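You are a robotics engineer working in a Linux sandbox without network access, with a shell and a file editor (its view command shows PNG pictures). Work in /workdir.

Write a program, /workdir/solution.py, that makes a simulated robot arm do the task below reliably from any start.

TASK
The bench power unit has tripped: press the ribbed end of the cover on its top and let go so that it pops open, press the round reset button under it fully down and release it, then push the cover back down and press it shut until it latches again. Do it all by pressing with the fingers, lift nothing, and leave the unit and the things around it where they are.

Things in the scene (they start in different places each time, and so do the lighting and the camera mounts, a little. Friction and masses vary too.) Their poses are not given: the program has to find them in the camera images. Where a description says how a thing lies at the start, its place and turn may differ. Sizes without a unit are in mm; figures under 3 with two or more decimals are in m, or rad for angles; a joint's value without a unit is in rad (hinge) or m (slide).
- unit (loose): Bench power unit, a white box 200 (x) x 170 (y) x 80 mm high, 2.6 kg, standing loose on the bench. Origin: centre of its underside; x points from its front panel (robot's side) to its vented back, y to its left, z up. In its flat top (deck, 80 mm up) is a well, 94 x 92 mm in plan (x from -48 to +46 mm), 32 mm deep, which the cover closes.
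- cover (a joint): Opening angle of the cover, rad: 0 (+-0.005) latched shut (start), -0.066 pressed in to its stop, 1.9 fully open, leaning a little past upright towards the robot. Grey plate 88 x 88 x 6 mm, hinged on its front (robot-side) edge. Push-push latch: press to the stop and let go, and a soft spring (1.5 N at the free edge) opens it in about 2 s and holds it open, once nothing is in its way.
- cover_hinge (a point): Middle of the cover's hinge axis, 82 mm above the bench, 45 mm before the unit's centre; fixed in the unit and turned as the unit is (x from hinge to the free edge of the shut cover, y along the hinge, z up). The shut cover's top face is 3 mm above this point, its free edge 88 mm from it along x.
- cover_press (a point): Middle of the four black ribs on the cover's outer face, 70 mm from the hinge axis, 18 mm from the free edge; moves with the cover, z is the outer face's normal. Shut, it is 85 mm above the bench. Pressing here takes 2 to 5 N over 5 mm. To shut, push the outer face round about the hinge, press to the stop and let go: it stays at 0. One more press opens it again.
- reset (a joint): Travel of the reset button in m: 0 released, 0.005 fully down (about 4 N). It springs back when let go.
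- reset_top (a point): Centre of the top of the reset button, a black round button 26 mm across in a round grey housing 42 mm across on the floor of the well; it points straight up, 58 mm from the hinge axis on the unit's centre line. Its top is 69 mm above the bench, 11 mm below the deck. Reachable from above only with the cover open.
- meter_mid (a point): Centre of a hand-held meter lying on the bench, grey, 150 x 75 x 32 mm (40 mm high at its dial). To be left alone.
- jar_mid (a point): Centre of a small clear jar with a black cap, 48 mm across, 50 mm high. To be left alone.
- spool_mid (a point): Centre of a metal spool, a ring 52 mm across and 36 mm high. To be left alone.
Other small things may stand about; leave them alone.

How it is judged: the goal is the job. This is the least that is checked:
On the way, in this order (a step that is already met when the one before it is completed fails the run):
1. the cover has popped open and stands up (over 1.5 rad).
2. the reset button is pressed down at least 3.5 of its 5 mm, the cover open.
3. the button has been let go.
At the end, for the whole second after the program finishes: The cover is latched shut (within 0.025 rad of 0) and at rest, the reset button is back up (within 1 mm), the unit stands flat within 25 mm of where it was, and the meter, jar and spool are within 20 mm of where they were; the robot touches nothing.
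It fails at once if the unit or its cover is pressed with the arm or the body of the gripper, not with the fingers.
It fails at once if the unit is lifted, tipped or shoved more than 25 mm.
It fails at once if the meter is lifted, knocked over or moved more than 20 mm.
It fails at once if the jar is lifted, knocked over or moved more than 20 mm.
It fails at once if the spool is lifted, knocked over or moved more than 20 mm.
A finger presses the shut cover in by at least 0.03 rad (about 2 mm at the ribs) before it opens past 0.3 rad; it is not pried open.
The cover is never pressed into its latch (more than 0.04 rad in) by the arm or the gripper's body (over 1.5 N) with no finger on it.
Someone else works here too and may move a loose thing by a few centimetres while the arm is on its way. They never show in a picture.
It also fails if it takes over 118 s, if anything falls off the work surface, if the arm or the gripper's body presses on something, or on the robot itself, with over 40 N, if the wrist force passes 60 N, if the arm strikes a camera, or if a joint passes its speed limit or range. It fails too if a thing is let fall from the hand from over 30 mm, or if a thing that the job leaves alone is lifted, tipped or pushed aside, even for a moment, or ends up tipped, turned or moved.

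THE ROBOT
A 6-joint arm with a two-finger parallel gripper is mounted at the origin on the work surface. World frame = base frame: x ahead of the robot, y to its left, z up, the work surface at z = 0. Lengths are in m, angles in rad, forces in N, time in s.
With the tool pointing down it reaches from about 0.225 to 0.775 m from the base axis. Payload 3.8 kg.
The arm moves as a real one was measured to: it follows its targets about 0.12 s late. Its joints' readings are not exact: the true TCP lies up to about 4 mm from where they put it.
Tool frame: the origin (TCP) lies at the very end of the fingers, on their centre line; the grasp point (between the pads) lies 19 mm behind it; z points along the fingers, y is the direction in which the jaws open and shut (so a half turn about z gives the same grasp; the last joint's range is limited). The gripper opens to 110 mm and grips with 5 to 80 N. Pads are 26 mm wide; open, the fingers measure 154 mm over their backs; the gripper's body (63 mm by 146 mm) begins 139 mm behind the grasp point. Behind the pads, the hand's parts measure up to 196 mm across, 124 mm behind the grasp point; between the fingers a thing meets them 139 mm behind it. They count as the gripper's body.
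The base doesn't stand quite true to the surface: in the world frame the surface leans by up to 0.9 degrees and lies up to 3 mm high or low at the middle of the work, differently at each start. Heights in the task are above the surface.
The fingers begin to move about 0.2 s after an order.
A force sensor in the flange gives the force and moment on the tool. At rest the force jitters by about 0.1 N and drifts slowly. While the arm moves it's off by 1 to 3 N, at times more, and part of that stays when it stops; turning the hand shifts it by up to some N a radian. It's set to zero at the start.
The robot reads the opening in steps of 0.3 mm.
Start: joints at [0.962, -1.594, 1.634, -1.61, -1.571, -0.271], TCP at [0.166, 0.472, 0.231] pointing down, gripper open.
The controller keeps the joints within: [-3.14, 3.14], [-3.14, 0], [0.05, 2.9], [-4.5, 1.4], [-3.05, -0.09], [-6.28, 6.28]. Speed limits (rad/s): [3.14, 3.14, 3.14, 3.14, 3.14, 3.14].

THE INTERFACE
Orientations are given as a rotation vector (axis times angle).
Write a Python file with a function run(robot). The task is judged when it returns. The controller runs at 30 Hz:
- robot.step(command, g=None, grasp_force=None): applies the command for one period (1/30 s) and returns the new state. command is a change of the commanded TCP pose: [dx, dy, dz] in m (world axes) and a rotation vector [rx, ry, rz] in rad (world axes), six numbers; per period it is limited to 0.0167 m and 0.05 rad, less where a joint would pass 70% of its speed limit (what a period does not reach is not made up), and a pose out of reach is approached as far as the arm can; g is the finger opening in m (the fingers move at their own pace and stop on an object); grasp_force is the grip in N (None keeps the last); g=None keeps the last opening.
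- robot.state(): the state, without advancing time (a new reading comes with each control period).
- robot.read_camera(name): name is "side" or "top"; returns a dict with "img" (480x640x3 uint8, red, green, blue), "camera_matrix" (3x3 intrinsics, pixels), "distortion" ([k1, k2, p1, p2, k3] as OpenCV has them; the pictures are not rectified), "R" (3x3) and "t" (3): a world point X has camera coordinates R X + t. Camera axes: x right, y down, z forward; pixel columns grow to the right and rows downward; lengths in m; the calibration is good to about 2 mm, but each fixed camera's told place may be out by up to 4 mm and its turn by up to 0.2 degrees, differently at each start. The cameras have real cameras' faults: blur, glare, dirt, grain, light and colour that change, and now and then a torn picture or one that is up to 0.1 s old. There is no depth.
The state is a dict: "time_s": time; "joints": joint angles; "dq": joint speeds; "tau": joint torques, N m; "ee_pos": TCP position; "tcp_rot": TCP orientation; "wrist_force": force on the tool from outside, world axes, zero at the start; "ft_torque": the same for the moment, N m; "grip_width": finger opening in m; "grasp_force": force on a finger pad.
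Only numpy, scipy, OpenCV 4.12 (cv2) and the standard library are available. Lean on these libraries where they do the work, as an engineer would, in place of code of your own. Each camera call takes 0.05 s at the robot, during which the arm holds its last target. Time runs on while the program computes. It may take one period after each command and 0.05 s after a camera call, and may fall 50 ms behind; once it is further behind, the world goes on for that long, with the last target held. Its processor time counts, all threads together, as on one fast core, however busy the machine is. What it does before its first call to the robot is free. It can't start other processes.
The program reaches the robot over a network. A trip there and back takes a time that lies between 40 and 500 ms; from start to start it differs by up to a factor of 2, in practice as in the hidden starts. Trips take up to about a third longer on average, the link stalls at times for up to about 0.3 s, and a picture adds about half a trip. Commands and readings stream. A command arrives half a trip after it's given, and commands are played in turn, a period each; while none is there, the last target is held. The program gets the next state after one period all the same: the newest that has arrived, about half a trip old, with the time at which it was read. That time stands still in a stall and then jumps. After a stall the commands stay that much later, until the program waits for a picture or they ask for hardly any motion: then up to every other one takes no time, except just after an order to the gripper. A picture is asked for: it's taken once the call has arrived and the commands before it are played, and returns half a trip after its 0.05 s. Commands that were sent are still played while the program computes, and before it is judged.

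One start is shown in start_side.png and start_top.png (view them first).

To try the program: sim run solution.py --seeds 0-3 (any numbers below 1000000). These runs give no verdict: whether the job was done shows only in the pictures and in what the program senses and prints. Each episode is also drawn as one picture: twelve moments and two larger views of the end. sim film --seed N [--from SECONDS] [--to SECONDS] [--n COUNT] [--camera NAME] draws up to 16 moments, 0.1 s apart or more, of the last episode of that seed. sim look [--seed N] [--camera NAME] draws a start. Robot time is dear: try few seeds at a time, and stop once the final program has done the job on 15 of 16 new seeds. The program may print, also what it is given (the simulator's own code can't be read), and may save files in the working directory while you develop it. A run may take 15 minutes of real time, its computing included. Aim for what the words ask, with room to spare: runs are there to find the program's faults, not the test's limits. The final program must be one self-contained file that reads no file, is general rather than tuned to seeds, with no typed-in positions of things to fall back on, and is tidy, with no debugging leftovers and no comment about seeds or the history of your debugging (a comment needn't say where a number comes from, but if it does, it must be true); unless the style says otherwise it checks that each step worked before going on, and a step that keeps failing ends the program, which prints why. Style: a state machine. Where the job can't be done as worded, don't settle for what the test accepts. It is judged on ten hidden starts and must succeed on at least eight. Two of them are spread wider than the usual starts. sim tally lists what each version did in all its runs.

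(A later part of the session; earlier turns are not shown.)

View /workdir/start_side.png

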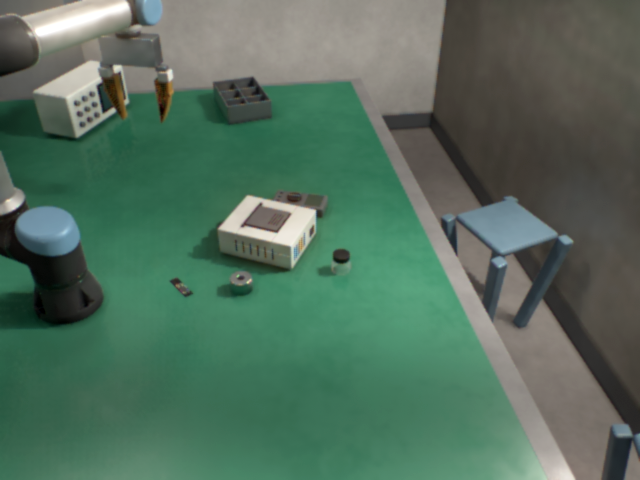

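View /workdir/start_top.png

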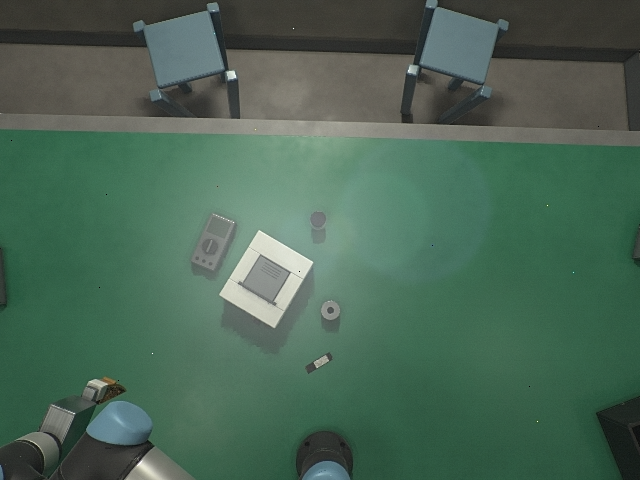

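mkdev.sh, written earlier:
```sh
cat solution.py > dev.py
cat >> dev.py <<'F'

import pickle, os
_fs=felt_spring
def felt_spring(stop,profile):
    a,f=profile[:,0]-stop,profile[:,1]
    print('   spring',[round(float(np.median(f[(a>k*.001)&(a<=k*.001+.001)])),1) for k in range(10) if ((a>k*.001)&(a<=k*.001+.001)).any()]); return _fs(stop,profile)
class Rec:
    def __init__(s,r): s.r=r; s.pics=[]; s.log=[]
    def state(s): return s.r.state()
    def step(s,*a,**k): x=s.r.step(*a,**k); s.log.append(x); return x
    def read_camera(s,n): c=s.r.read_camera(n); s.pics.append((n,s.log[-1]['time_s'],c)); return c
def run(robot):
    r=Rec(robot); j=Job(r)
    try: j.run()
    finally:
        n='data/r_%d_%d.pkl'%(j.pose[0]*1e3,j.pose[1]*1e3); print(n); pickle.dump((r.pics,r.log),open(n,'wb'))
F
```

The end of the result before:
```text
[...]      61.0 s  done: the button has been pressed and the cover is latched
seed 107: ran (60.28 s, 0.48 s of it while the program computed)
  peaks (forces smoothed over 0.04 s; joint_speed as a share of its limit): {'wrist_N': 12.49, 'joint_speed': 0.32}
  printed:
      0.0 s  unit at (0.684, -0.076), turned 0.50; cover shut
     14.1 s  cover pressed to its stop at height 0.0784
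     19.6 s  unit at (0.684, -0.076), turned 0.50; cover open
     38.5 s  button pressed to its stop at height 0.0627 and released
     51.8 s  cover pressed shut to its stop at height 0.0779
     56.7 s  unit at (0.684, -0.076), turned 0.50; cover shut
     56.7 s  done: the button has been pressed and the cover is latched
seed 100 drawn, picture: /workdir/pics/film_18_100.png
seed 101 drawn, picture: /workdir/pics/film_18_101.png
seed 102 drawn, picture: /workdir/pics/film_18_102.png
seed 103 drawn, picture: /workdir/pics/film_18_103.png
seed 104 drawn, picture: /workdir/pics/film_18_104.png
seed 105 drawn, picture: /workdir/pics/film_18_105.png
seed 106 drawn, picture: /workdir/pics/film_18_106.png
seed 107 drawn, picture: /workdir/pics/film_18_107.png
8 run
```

```bash
cd /workdir; sim run solution.py --seeds 108-115 | grep -v drawn; cat > m.py <<'E'
import cv2,glob,numpy as np
for name,seeds in(('a',range(100,108)),('b',range(108,116))):
    rows=[]
    for s in seeds:
        im=cv2.imread(sorted(glob.glob(f'pics/film_*_{s}.png'))[-1])
        cell=lambda k: im[k//4*225+60:k//4*225+215,k%4*300+60:k%4*300+240]
        r=cv2.resize(np.hstack([cell(k) for k in(0,2,4,6,8,9,11)]),None,fx=1.3,fy=1.3,interpolation=cv2.INTER_CUBIC)
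        cv2.putText(r,str(s),(3,18),0,.6,(0,255,255),2); rows.append(r)
    cv2.imwrite(f'pics/{name}.png',np.vstack(rows))
E
python3 m.py
```

View /workdir/pics/a.png

View /workdir/pics/b.png

```text
seed 108: ran (55.67 s, 0.62 s of it while the program computed)
  peaks (forces smoothed over 0.04 s; joint_speed as a share of its limit): {'wrist_N': 14.5, 'joint_speed': 0.25}
  printed:
      0.0 s  unit at (0.485, 0.084), turned -0.41; cover shut
     13.2 s  cover pressed to its stop at height 0.0789
     17.6 s  unit at (0.485, 0.084), turned -0.41; cover open
     34.9 s  button pressed to its stop at height 0.0642 and released
     48.2 s  cover pressed shut to its stop at height 0.0787
     52.0 s  unit at (0.485, 0.084), turned -0.41; cover shut
     52.0 s  done: the button has been pressed and the cover is latched
seed 109: ran (59.83 s, 0.62 s of it while the program computed)
  peaks (forces smoothed over 0.04 s; joint_speed as a share of its limit): {'wrist_N': 14.0, 'joint_speed': 0.24}
  printed:
      0.0 s  unit at (0.599, 0.141), turned -0.47; cover shut
     14.2 s  cover pressed to its stop at height 0.0792
     18.9 s  unit at (0.599, 0.142), turned -0.47; cover open
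     37.5 s  button pressed to its stop at height 0.0643 and released
     51.6 s  cover pressed shut to its stop at height 0.0791
     55.6 s  unit at (0.600, 0.142), turned -0.47; cover shut
     55.6 s  done: the button has been pressed and the cover is latched
seed 110: ran (65.18 s, 0.56 s of it while the program computed)
  peaks (forces smoothed over 0.04 s; joint_speed as a share of its limit): {'wrist_N': 15.82, 'joint_speed': 0.37}
  printed:
      0.0 s  unit at (0.563, 0.056), turned 0.40; cover shut
     15.8 s  cover pressed to its stop at height 0.0789
     20.7 s  unit at (0.562, 0.055), turned 0.40; cover open
     41.0 s  button pressed to its stop at height 0.0633 and released
     56.4 s  cover pressed shut to its stop at height 0.0784
     60.5 s  unit at (0.563, 0.056), turned 0.40; cover shut
     60.5 s  done: the button has been pressed and the cover is latched
seed 111: ran (62.68 s, 0.61 s of it while the program computed)
  peaks (forces smoothed over 0.04 s; joint_speed as a share of its limit): {'wrist_N': 13.07, 'joint_speed': 0.32}
  printed:
      0.0 s  unit at (0.634, -0.155), turned 0.50; cover shut
     14.6 s  cover pressed to its stop at height 0.0815
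     20.3 s  unit at (0.633, -0.155), turned 0.50; cover open
     39.8 s  button pressed to its stop at height 0.0661 and released
     53.5 s  cover pressed shut to its stop at height 0.0812
     58.6 s  unit at (0.634, -0.155), turned 0.50; cover shut
     58.6 s  done: the button has been pressed and the cover is latched
seed 112: ran (60.88 s, 0.53 s of it while the program computed)
  peaks (forces smoothed over 0.04 s; joint_speed as a share of its limit): {'wrist_N': 13.05, 'joint_speed': 0.21}
  printed:
      0.0 s  unit at (0.611, 0.055), turned -0.99; cover shut
     14.9 s  cover pressed to its stop at height 0.0756
     20.0 s  unit at (0.611, 0.055), turned -0.99; cover open
     38.7 s  button pressed to its stop at height 0.0608 and released
     52.5 s  cover pressed shut to its stop at height 0.0751
     56.8 s  unit at (0.611, 0.055), turned -0.99; cover shut
     56.8 s  done: the button has been pressed and the cover is latched
seed 113: ran (56.96 s, 0.6 s of it while the program computed)
  peaks (forces smoothed over 0.04 s; joint_speed as a share of its limit): {'wrist_N': 12.28, 'joint_speed': 0.34}
  printed:
      0.0 s  unit at (0.634, -0.021), turned -0.00; cover shut
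     13.3 s  cover pressed to its stop at height 0.0796
     18.5 s  unit at (0.634, -0.021), turned -0.00; cover open
     36.0 s  button pressed to its stop at height 0.0650 and released
     49.0 s  cover pressed shut to its stop at height 0.0795
     53.4 s  unit at (0.634, -0.021), turned -0.00; cover shut
     53.4 s  done: the button has been pressed and the cover is latched
seed 114: ran (63.77 s, 0.47 s of it while the program computed)
  peaks (forces smoothed over 0.04 s; joint_speed as a share of its limit): {'wrist_N': 13.82, 'joint_speed': 0.32}
  printed:
      0.0 s  unit at (0.579, -0.047), turned 0.28; cover shut
     15.6 s  cover pressed to its stop at height 0.0773
     20.9 s  unit at (0.579, -0.047), turned 0.28; cover open
     40.5 s  button pressed to its stop at height 0.0620 and released
     55.0 s  cover pressed shut to its stop at height 0.0770
     59.5 s  unit at (0.579, -0.047), turned 0.28; cover shut
     59.5 s  done: the button has been pressed and the cover is latched
seed 115: ran (58.88 s, 0.57 s of it while the program computed)
  peaks (forces smoothed over 0.04 s; joint_speed as a share of its limit): {'wrist_N': 12.83, 'joint_speed': 0.32}
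  printed:
      0.0 s  unit at (0.620, -0.016), turned 0.15; cover shut
     14.4 s  cover pressed to its stop at height 0.0766
     19.6 s  unit at (0.620, -0.016), turned 0.15; cover open
     37.5 s  button pressed to its stop at height 0.0618 and released
     50.8 s  cover pressed shut to its stop at height 0.0765
     55.2 s  unit at (0.620, -0.016), turned 0.15; cover shut
     55.2 s  done: the button has been pressed and the cover is latched
8 run
```

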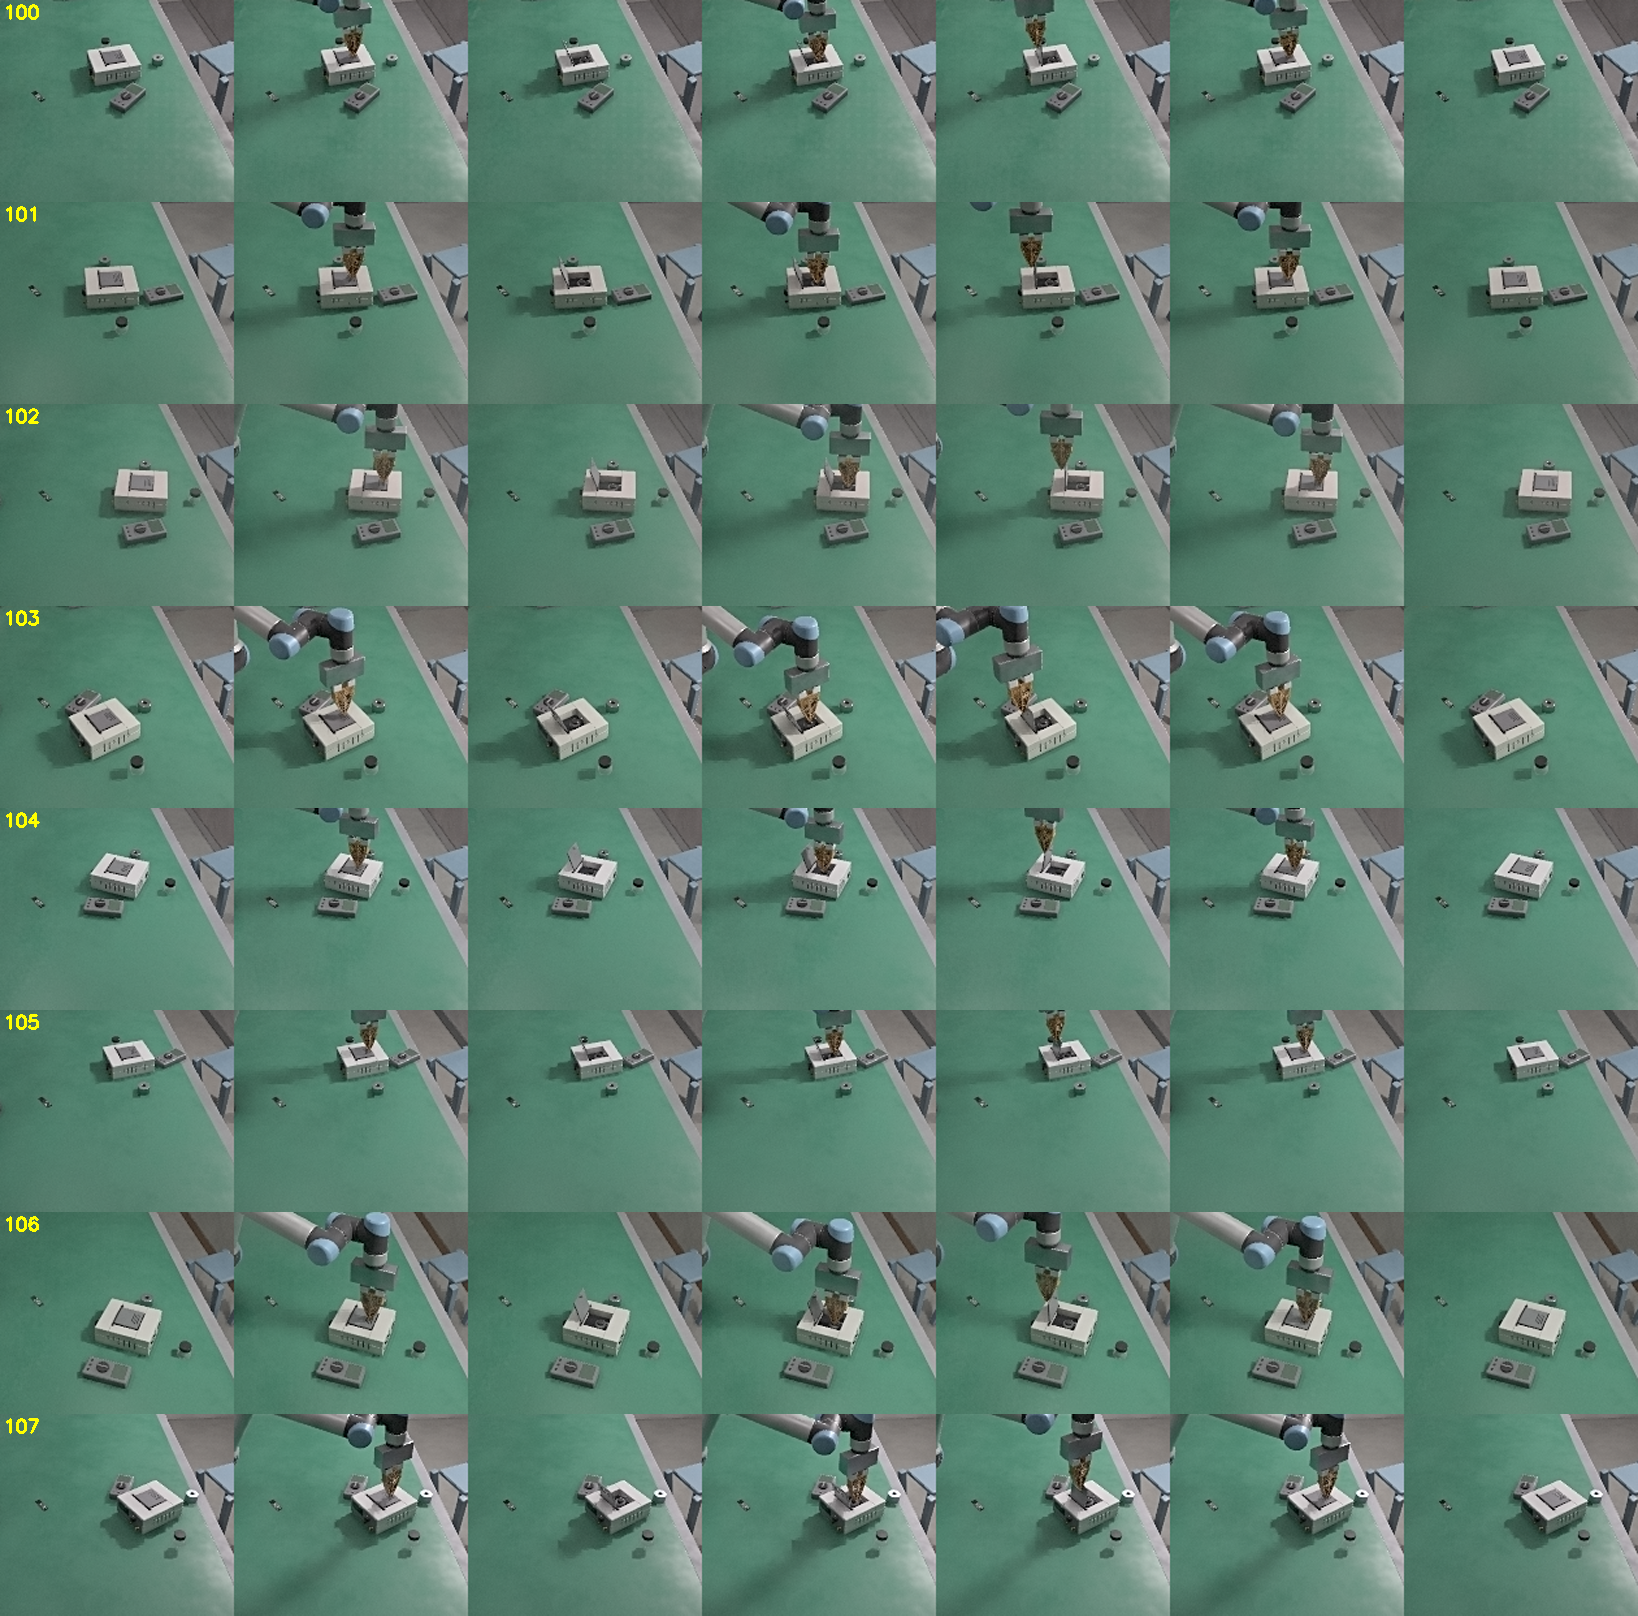

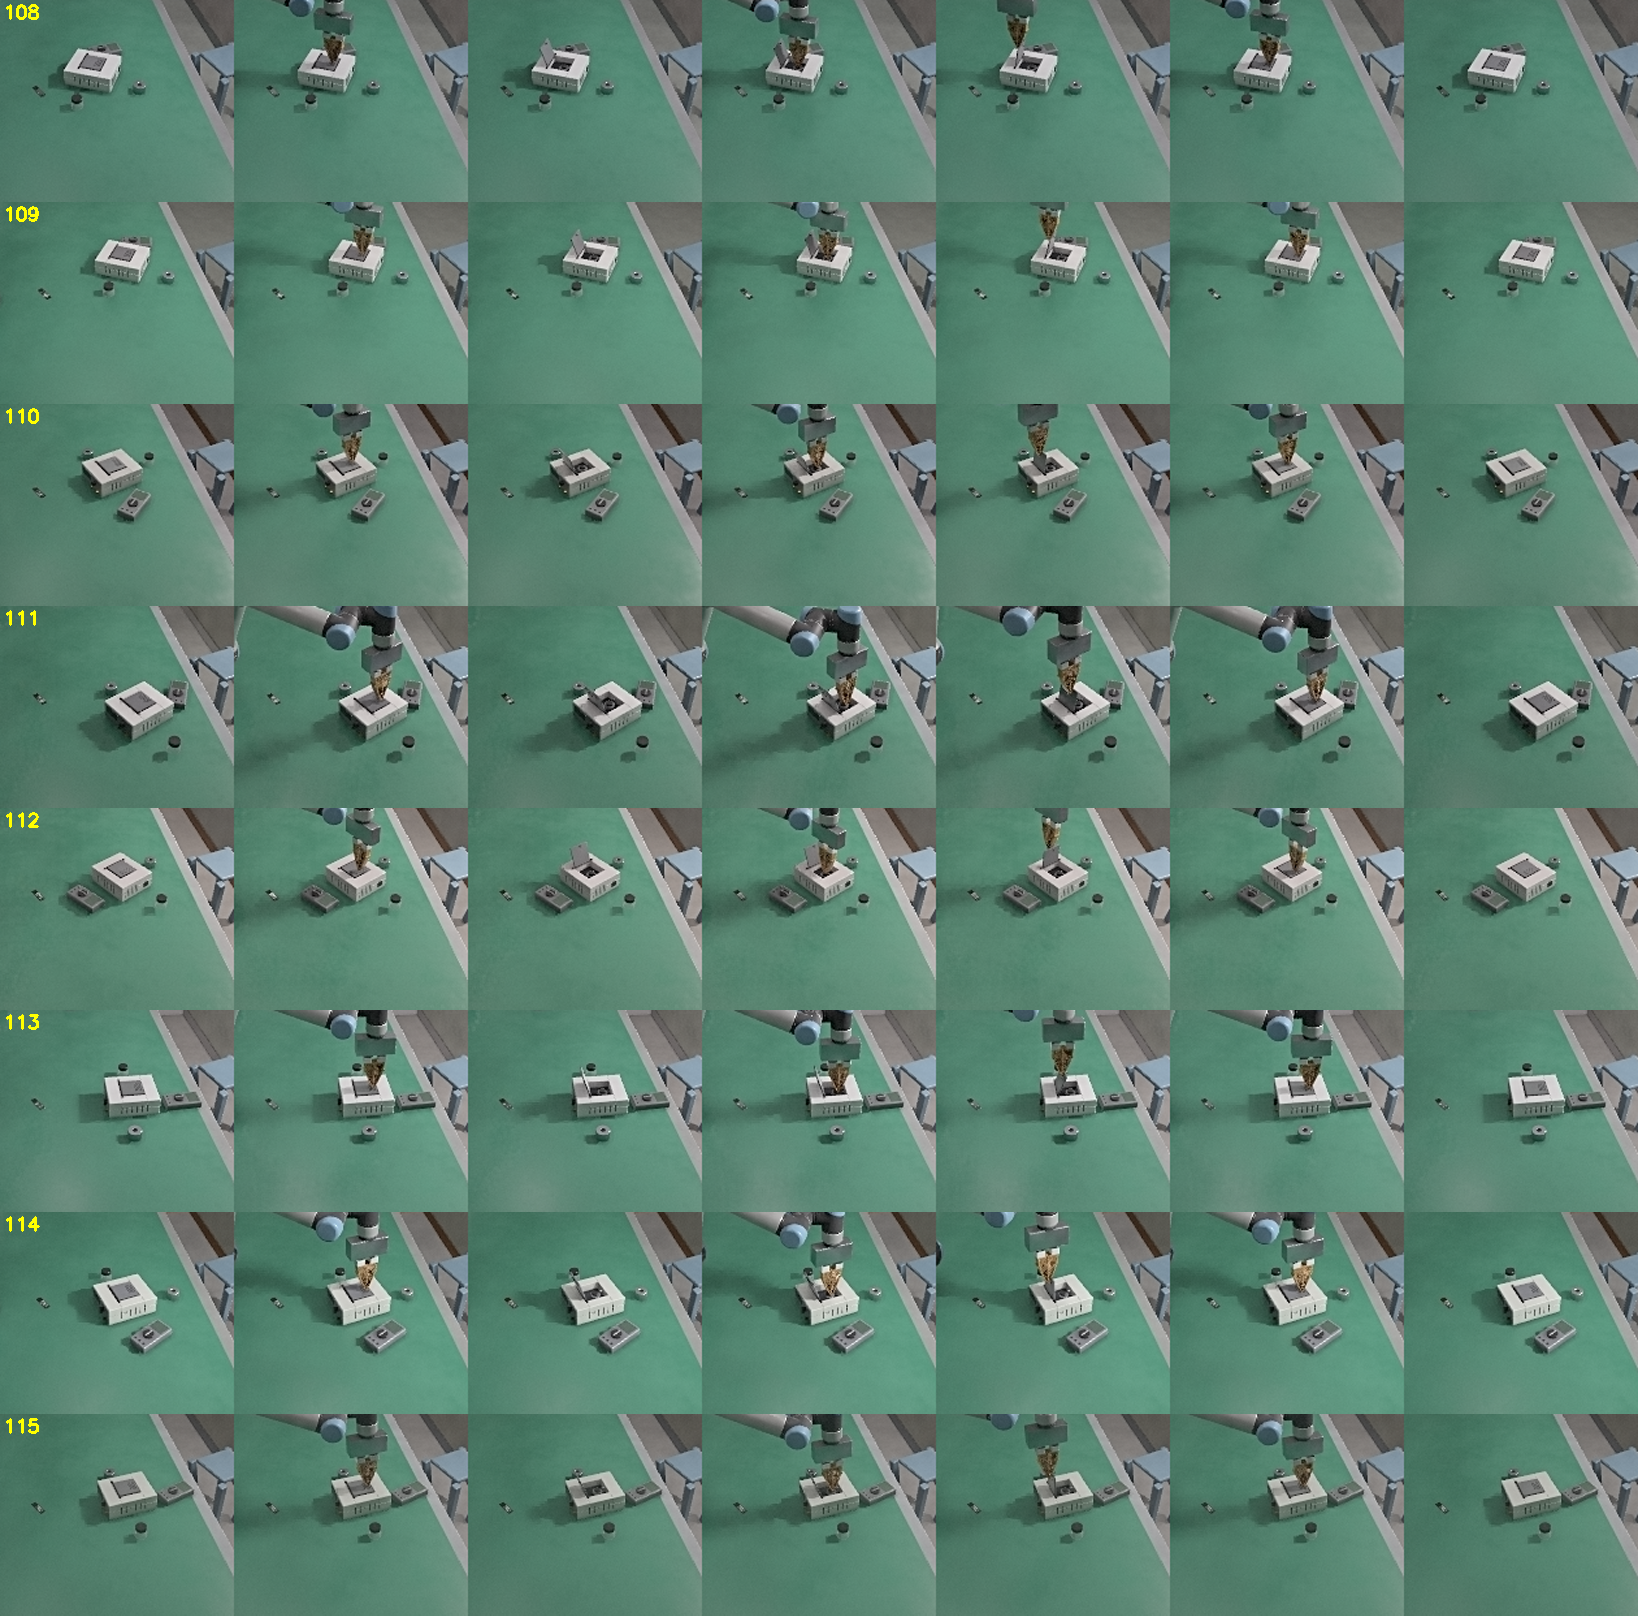

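```bash
cd /workdir; sim tally; sed -n 1,62p solution.py; sed -n '/^def face_hinge/,/^def shift_between/p' solution.py; grep -niE "seed|debug|pickle|open\(" solution.py; wc -l solution.py; mkdir -p scratch; mv t?.py v.py vis.py m.py exp1.py grab.py dev.py fault.py mkdev.sh data scratch/; ls
```

```text
version 1, grab.py: 4 runs, on seeds 0-3; peak wrist force 0 N, highest fall 0 mm, largest shift of a thing to be left alone 0 mm
version 2, exp1.py: 1 runs, on seeds 2; peak wrist force 18 N, highest fall 0 mm, largest shift of a thing to be left alone 0 mm
version 3, dev.py: 4 runs, on seeds 0-1,3-4; peak wrist force 15 N, highest fall 0 mm, largest shift of a thing to be left alone 0 mm
version 4, fault.py: 1 runs, on seeds 6; peak wrist force 16 N, highest fall 0 mm, largest shift of a thing to be left alone 0 mm
version 5, solution.py as it stands: 16 runs, on seeds 100-115; peak wrist force 16 N, highest fall 0 mm, largest shift of a thing to be left alone 0 mm
"""Reset a tripped bench power unit: pop its cover open, press the button, latch the cover.

The shut fingers point down and serve as one wedge, its edge parallel to the hinge.
The cameras give the unit's place and the cover's state; heights come from touch.

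    LOOK -> OPEN_COVER -> LOOK -> PRESS_RESET -> SWING_COVER -> LATCH_COVER -> LOOK -> DONE

LOOK picks the next step from what it sees. A step that fails backs off and returns to LOOK.
Lengths are in m, angles in rad, forces in N. A unit pose is (x, y, yaw) in the world.
"""
from collections import Counter
from enum import Enum, auto

import cv2
import numpy as np
from scipy.ndimage import map_coordinates
from scipy.optimize import least_squares
from scipy.spatial.transform import Rotation

# The unit, in its own frame.
HALF_SIZE = (0.100, 0.085)
DECK = 0.080
WELL_X, WELL_HALF_Y = (-0.048, 0.046), 0.046
HINGE = np.array([-0.045, 0.0, 0.082])
KNUCKLE_Y = 0.051                   # the hinge's dark ends stick out beside the cover
COVER_SIZE, COVER_HALF_THICK = 0.088, 0.003
RIBS = np.array([0.025, 0.0, 0.085])
COVER_TRAVEL = 0.0046
BUTTON = np.array([0.013, 0.0, 0.069])
BUTTON_TRAVEL = 0.005
HOUSING_RADIUS = 0.021
WHITE, LIGHT_GREY, GREY, DARK_GREY, BLACK = 1.0, 0.75, 0.55, 0.4, 0.2

# Motion.
RATE = 30
TRAVEL_HEIGHT = 0.215               # the open cover is 0.166 high
FAST, NEAR, SWING_SPEED = 0.40, 0.15, 0.07      # peak speeds
TURN_SPEED = 1.0
BUMP_FORCE = 15.0
UP = np.array([0.0, 0.0, 1.0])

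# Pressing.
STOP_FORCE = 8.0                    # well above the springs of the latch and the button
COVER_GIVE = 0.002                  # how far the cover's stop yields under STOP_FORCE
MAX_LEAD = 0.002                    # target ahead of the last reading; bounds the force in a stall
HEIGHT_DOUBT = 0.015                # of the unit's height before it has been touched
HEIGHT_TOLERANCE = 0.003            # and afterwards
BUTTON_AIMS = (0.0, 0.007, -0.007)  # along the unit's x, on successive presses

MAX_FAILURES = 3
DEADLINE = 102.0                    # no step is begun later than this


class StepFailed(Exception):
    """A step did not have the effect it should."""


def to_world(pose, points):
    return Rotation.from_euler("z", pose[2]).apply(points) + [pose[0], pose[1], 0.0]


def wrap(angle, period=2 * np.pi):
def face_hinge(top, pose):
    """Settle the half turn: the knuckles mark the front, which tends to face the robot."""
    knuckles = np.array([HINGE + [0, side * KNUCKLE_Y, 0] for side in (-1, 1)])
    beside_well = level_grid(np.linspace(-0.04, 0.04, 9), [-0.068, 0.068], DECK)
    white = np.median(top.sample(top.project(beside_well, pose)))

    def evidence(candidate):
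        darkness = 1 - top.sample(top.project(knuckles, candidate)).mean() / white
        return darkness + 0.15 * np.cos(candidate[2])

    return max((pose, pose + [0, 0, np.pi]), key=evidence)


def observe(top, side):
    """The unit's pose, blended from both cameras, and whether its cover stands open."""
    pose = fit_deck(top, search_deck(top))
    if pose is None:
        raise StepFailed("the unit's outline is unclear from above")
    pose = face_hinge(top, pose)
    is_open = cover_stands(top, pose)
    second = fit_deck(side, pose)
    if second is None:
        return pose, is_open
    gap = second[:2] - pose[:2]
    sight = pose[:2] - side.eye[:2]
    depth_gap = sight * (gap @ sight) / (sight @ sight)     # suffers from the unknown bench height
    return pose + np.append(0.45 * (gap - depth_gap) + 0.15 * depth_gap, 0.0), is_open


def cover_stands(top, pose):
    """True if the cover stands open, False if it is shut: whichever drawing matches the picture.

    Only edges and small shapes are compared, so glare and exposure do not decide.
    """
    cell = 0.001
    grid = level_grid(np.arange(-0.096, 0.060, cell), np.arange(-0.064, 0.064, cell), DECK)
    eye = top.eye_in(pose)

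    def paint(drawing, corners, shade):
        rays = np.asarray(corners) - eye
        on_deck = eye + rays * (DECK - eye[2]) / rays[:, 2:]
        cells = np.round((on_deck - grid[0, 0])[:, [1, 0]] / cell).astype(np.int32)
        cv2.fillConvexPoly(drawing, cv2.convexHull(cells), shade)

    def detail(image):
        image = image.astype(np.float32)
        return cv2.GaussianBlur(image, (0, 0), 3.0) - cv2.GaussianBlur(image, (0, 0), 10.0)

    seen = detail(top.sample(top.project(grid, pose)))
    bare = np.full(seen.shape, WHITE, np.float32)
    around = np.linspace(0, 2 * np.pi, 24)
    circle = np.c_[np.cos(around), np.sin(around), np.zeros_like(around)]
    paint(bare, box(WELL_X, WELL_HALF_Y, [DECK]), BLACK)
    for side in (-1, 1):
        paint(bare, HINGE + [0, side * KNUCKLE_Y, 0] + 0.004 * circle, BLACK)
    paint(bare, BUTTON + HOUSING_RADIUS * circle, DARK_GREY)
    plate = box((0.0, COVER_SIZE), COVER_SIZE / 2, (-COVER_HALF_THICK, COVER_HALF_THICK))

    def match(angle, shade):
        drawing = bare.copy()
        paint(drawing, HINGE + Rotation.from_euler("y", -angle).apply(plate), shade)
        if angle == 0.0:
            paint(drawing, RIBS + box((-0.013, 0.013), 0.025, [0.0]), DARK_GREY)
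            paint(drawing, HINGE + box((-0.003, 0.003), KNUCKLE_Y, [0.0]), BLACK)
        return cv2.matchTemplate(seen, detail(drawing), cv2.TM_CCOEFF_NORMED).item()

    def best_raised(angles):        # a raised cover may be in the light or in the shade
        return max(match(angle, shade) for angle in angles for shade in (GREY, LIGHT_GREY))

    shut, ajar, standing = match(0.0, GREY), best_raised((0.7, 1.0, 1.3)), best_raised((1.7, 1.9))
    if shut > standing:
        return False
    if standing > max(shut + 0.1, ajar):
        return True
    raise StepFailed("the cover looks neither shut nor standing")


def shift_between(before, after, pose):
517 solution.py
pics
scratch
solution.py
start_side.png
start_top.png
```

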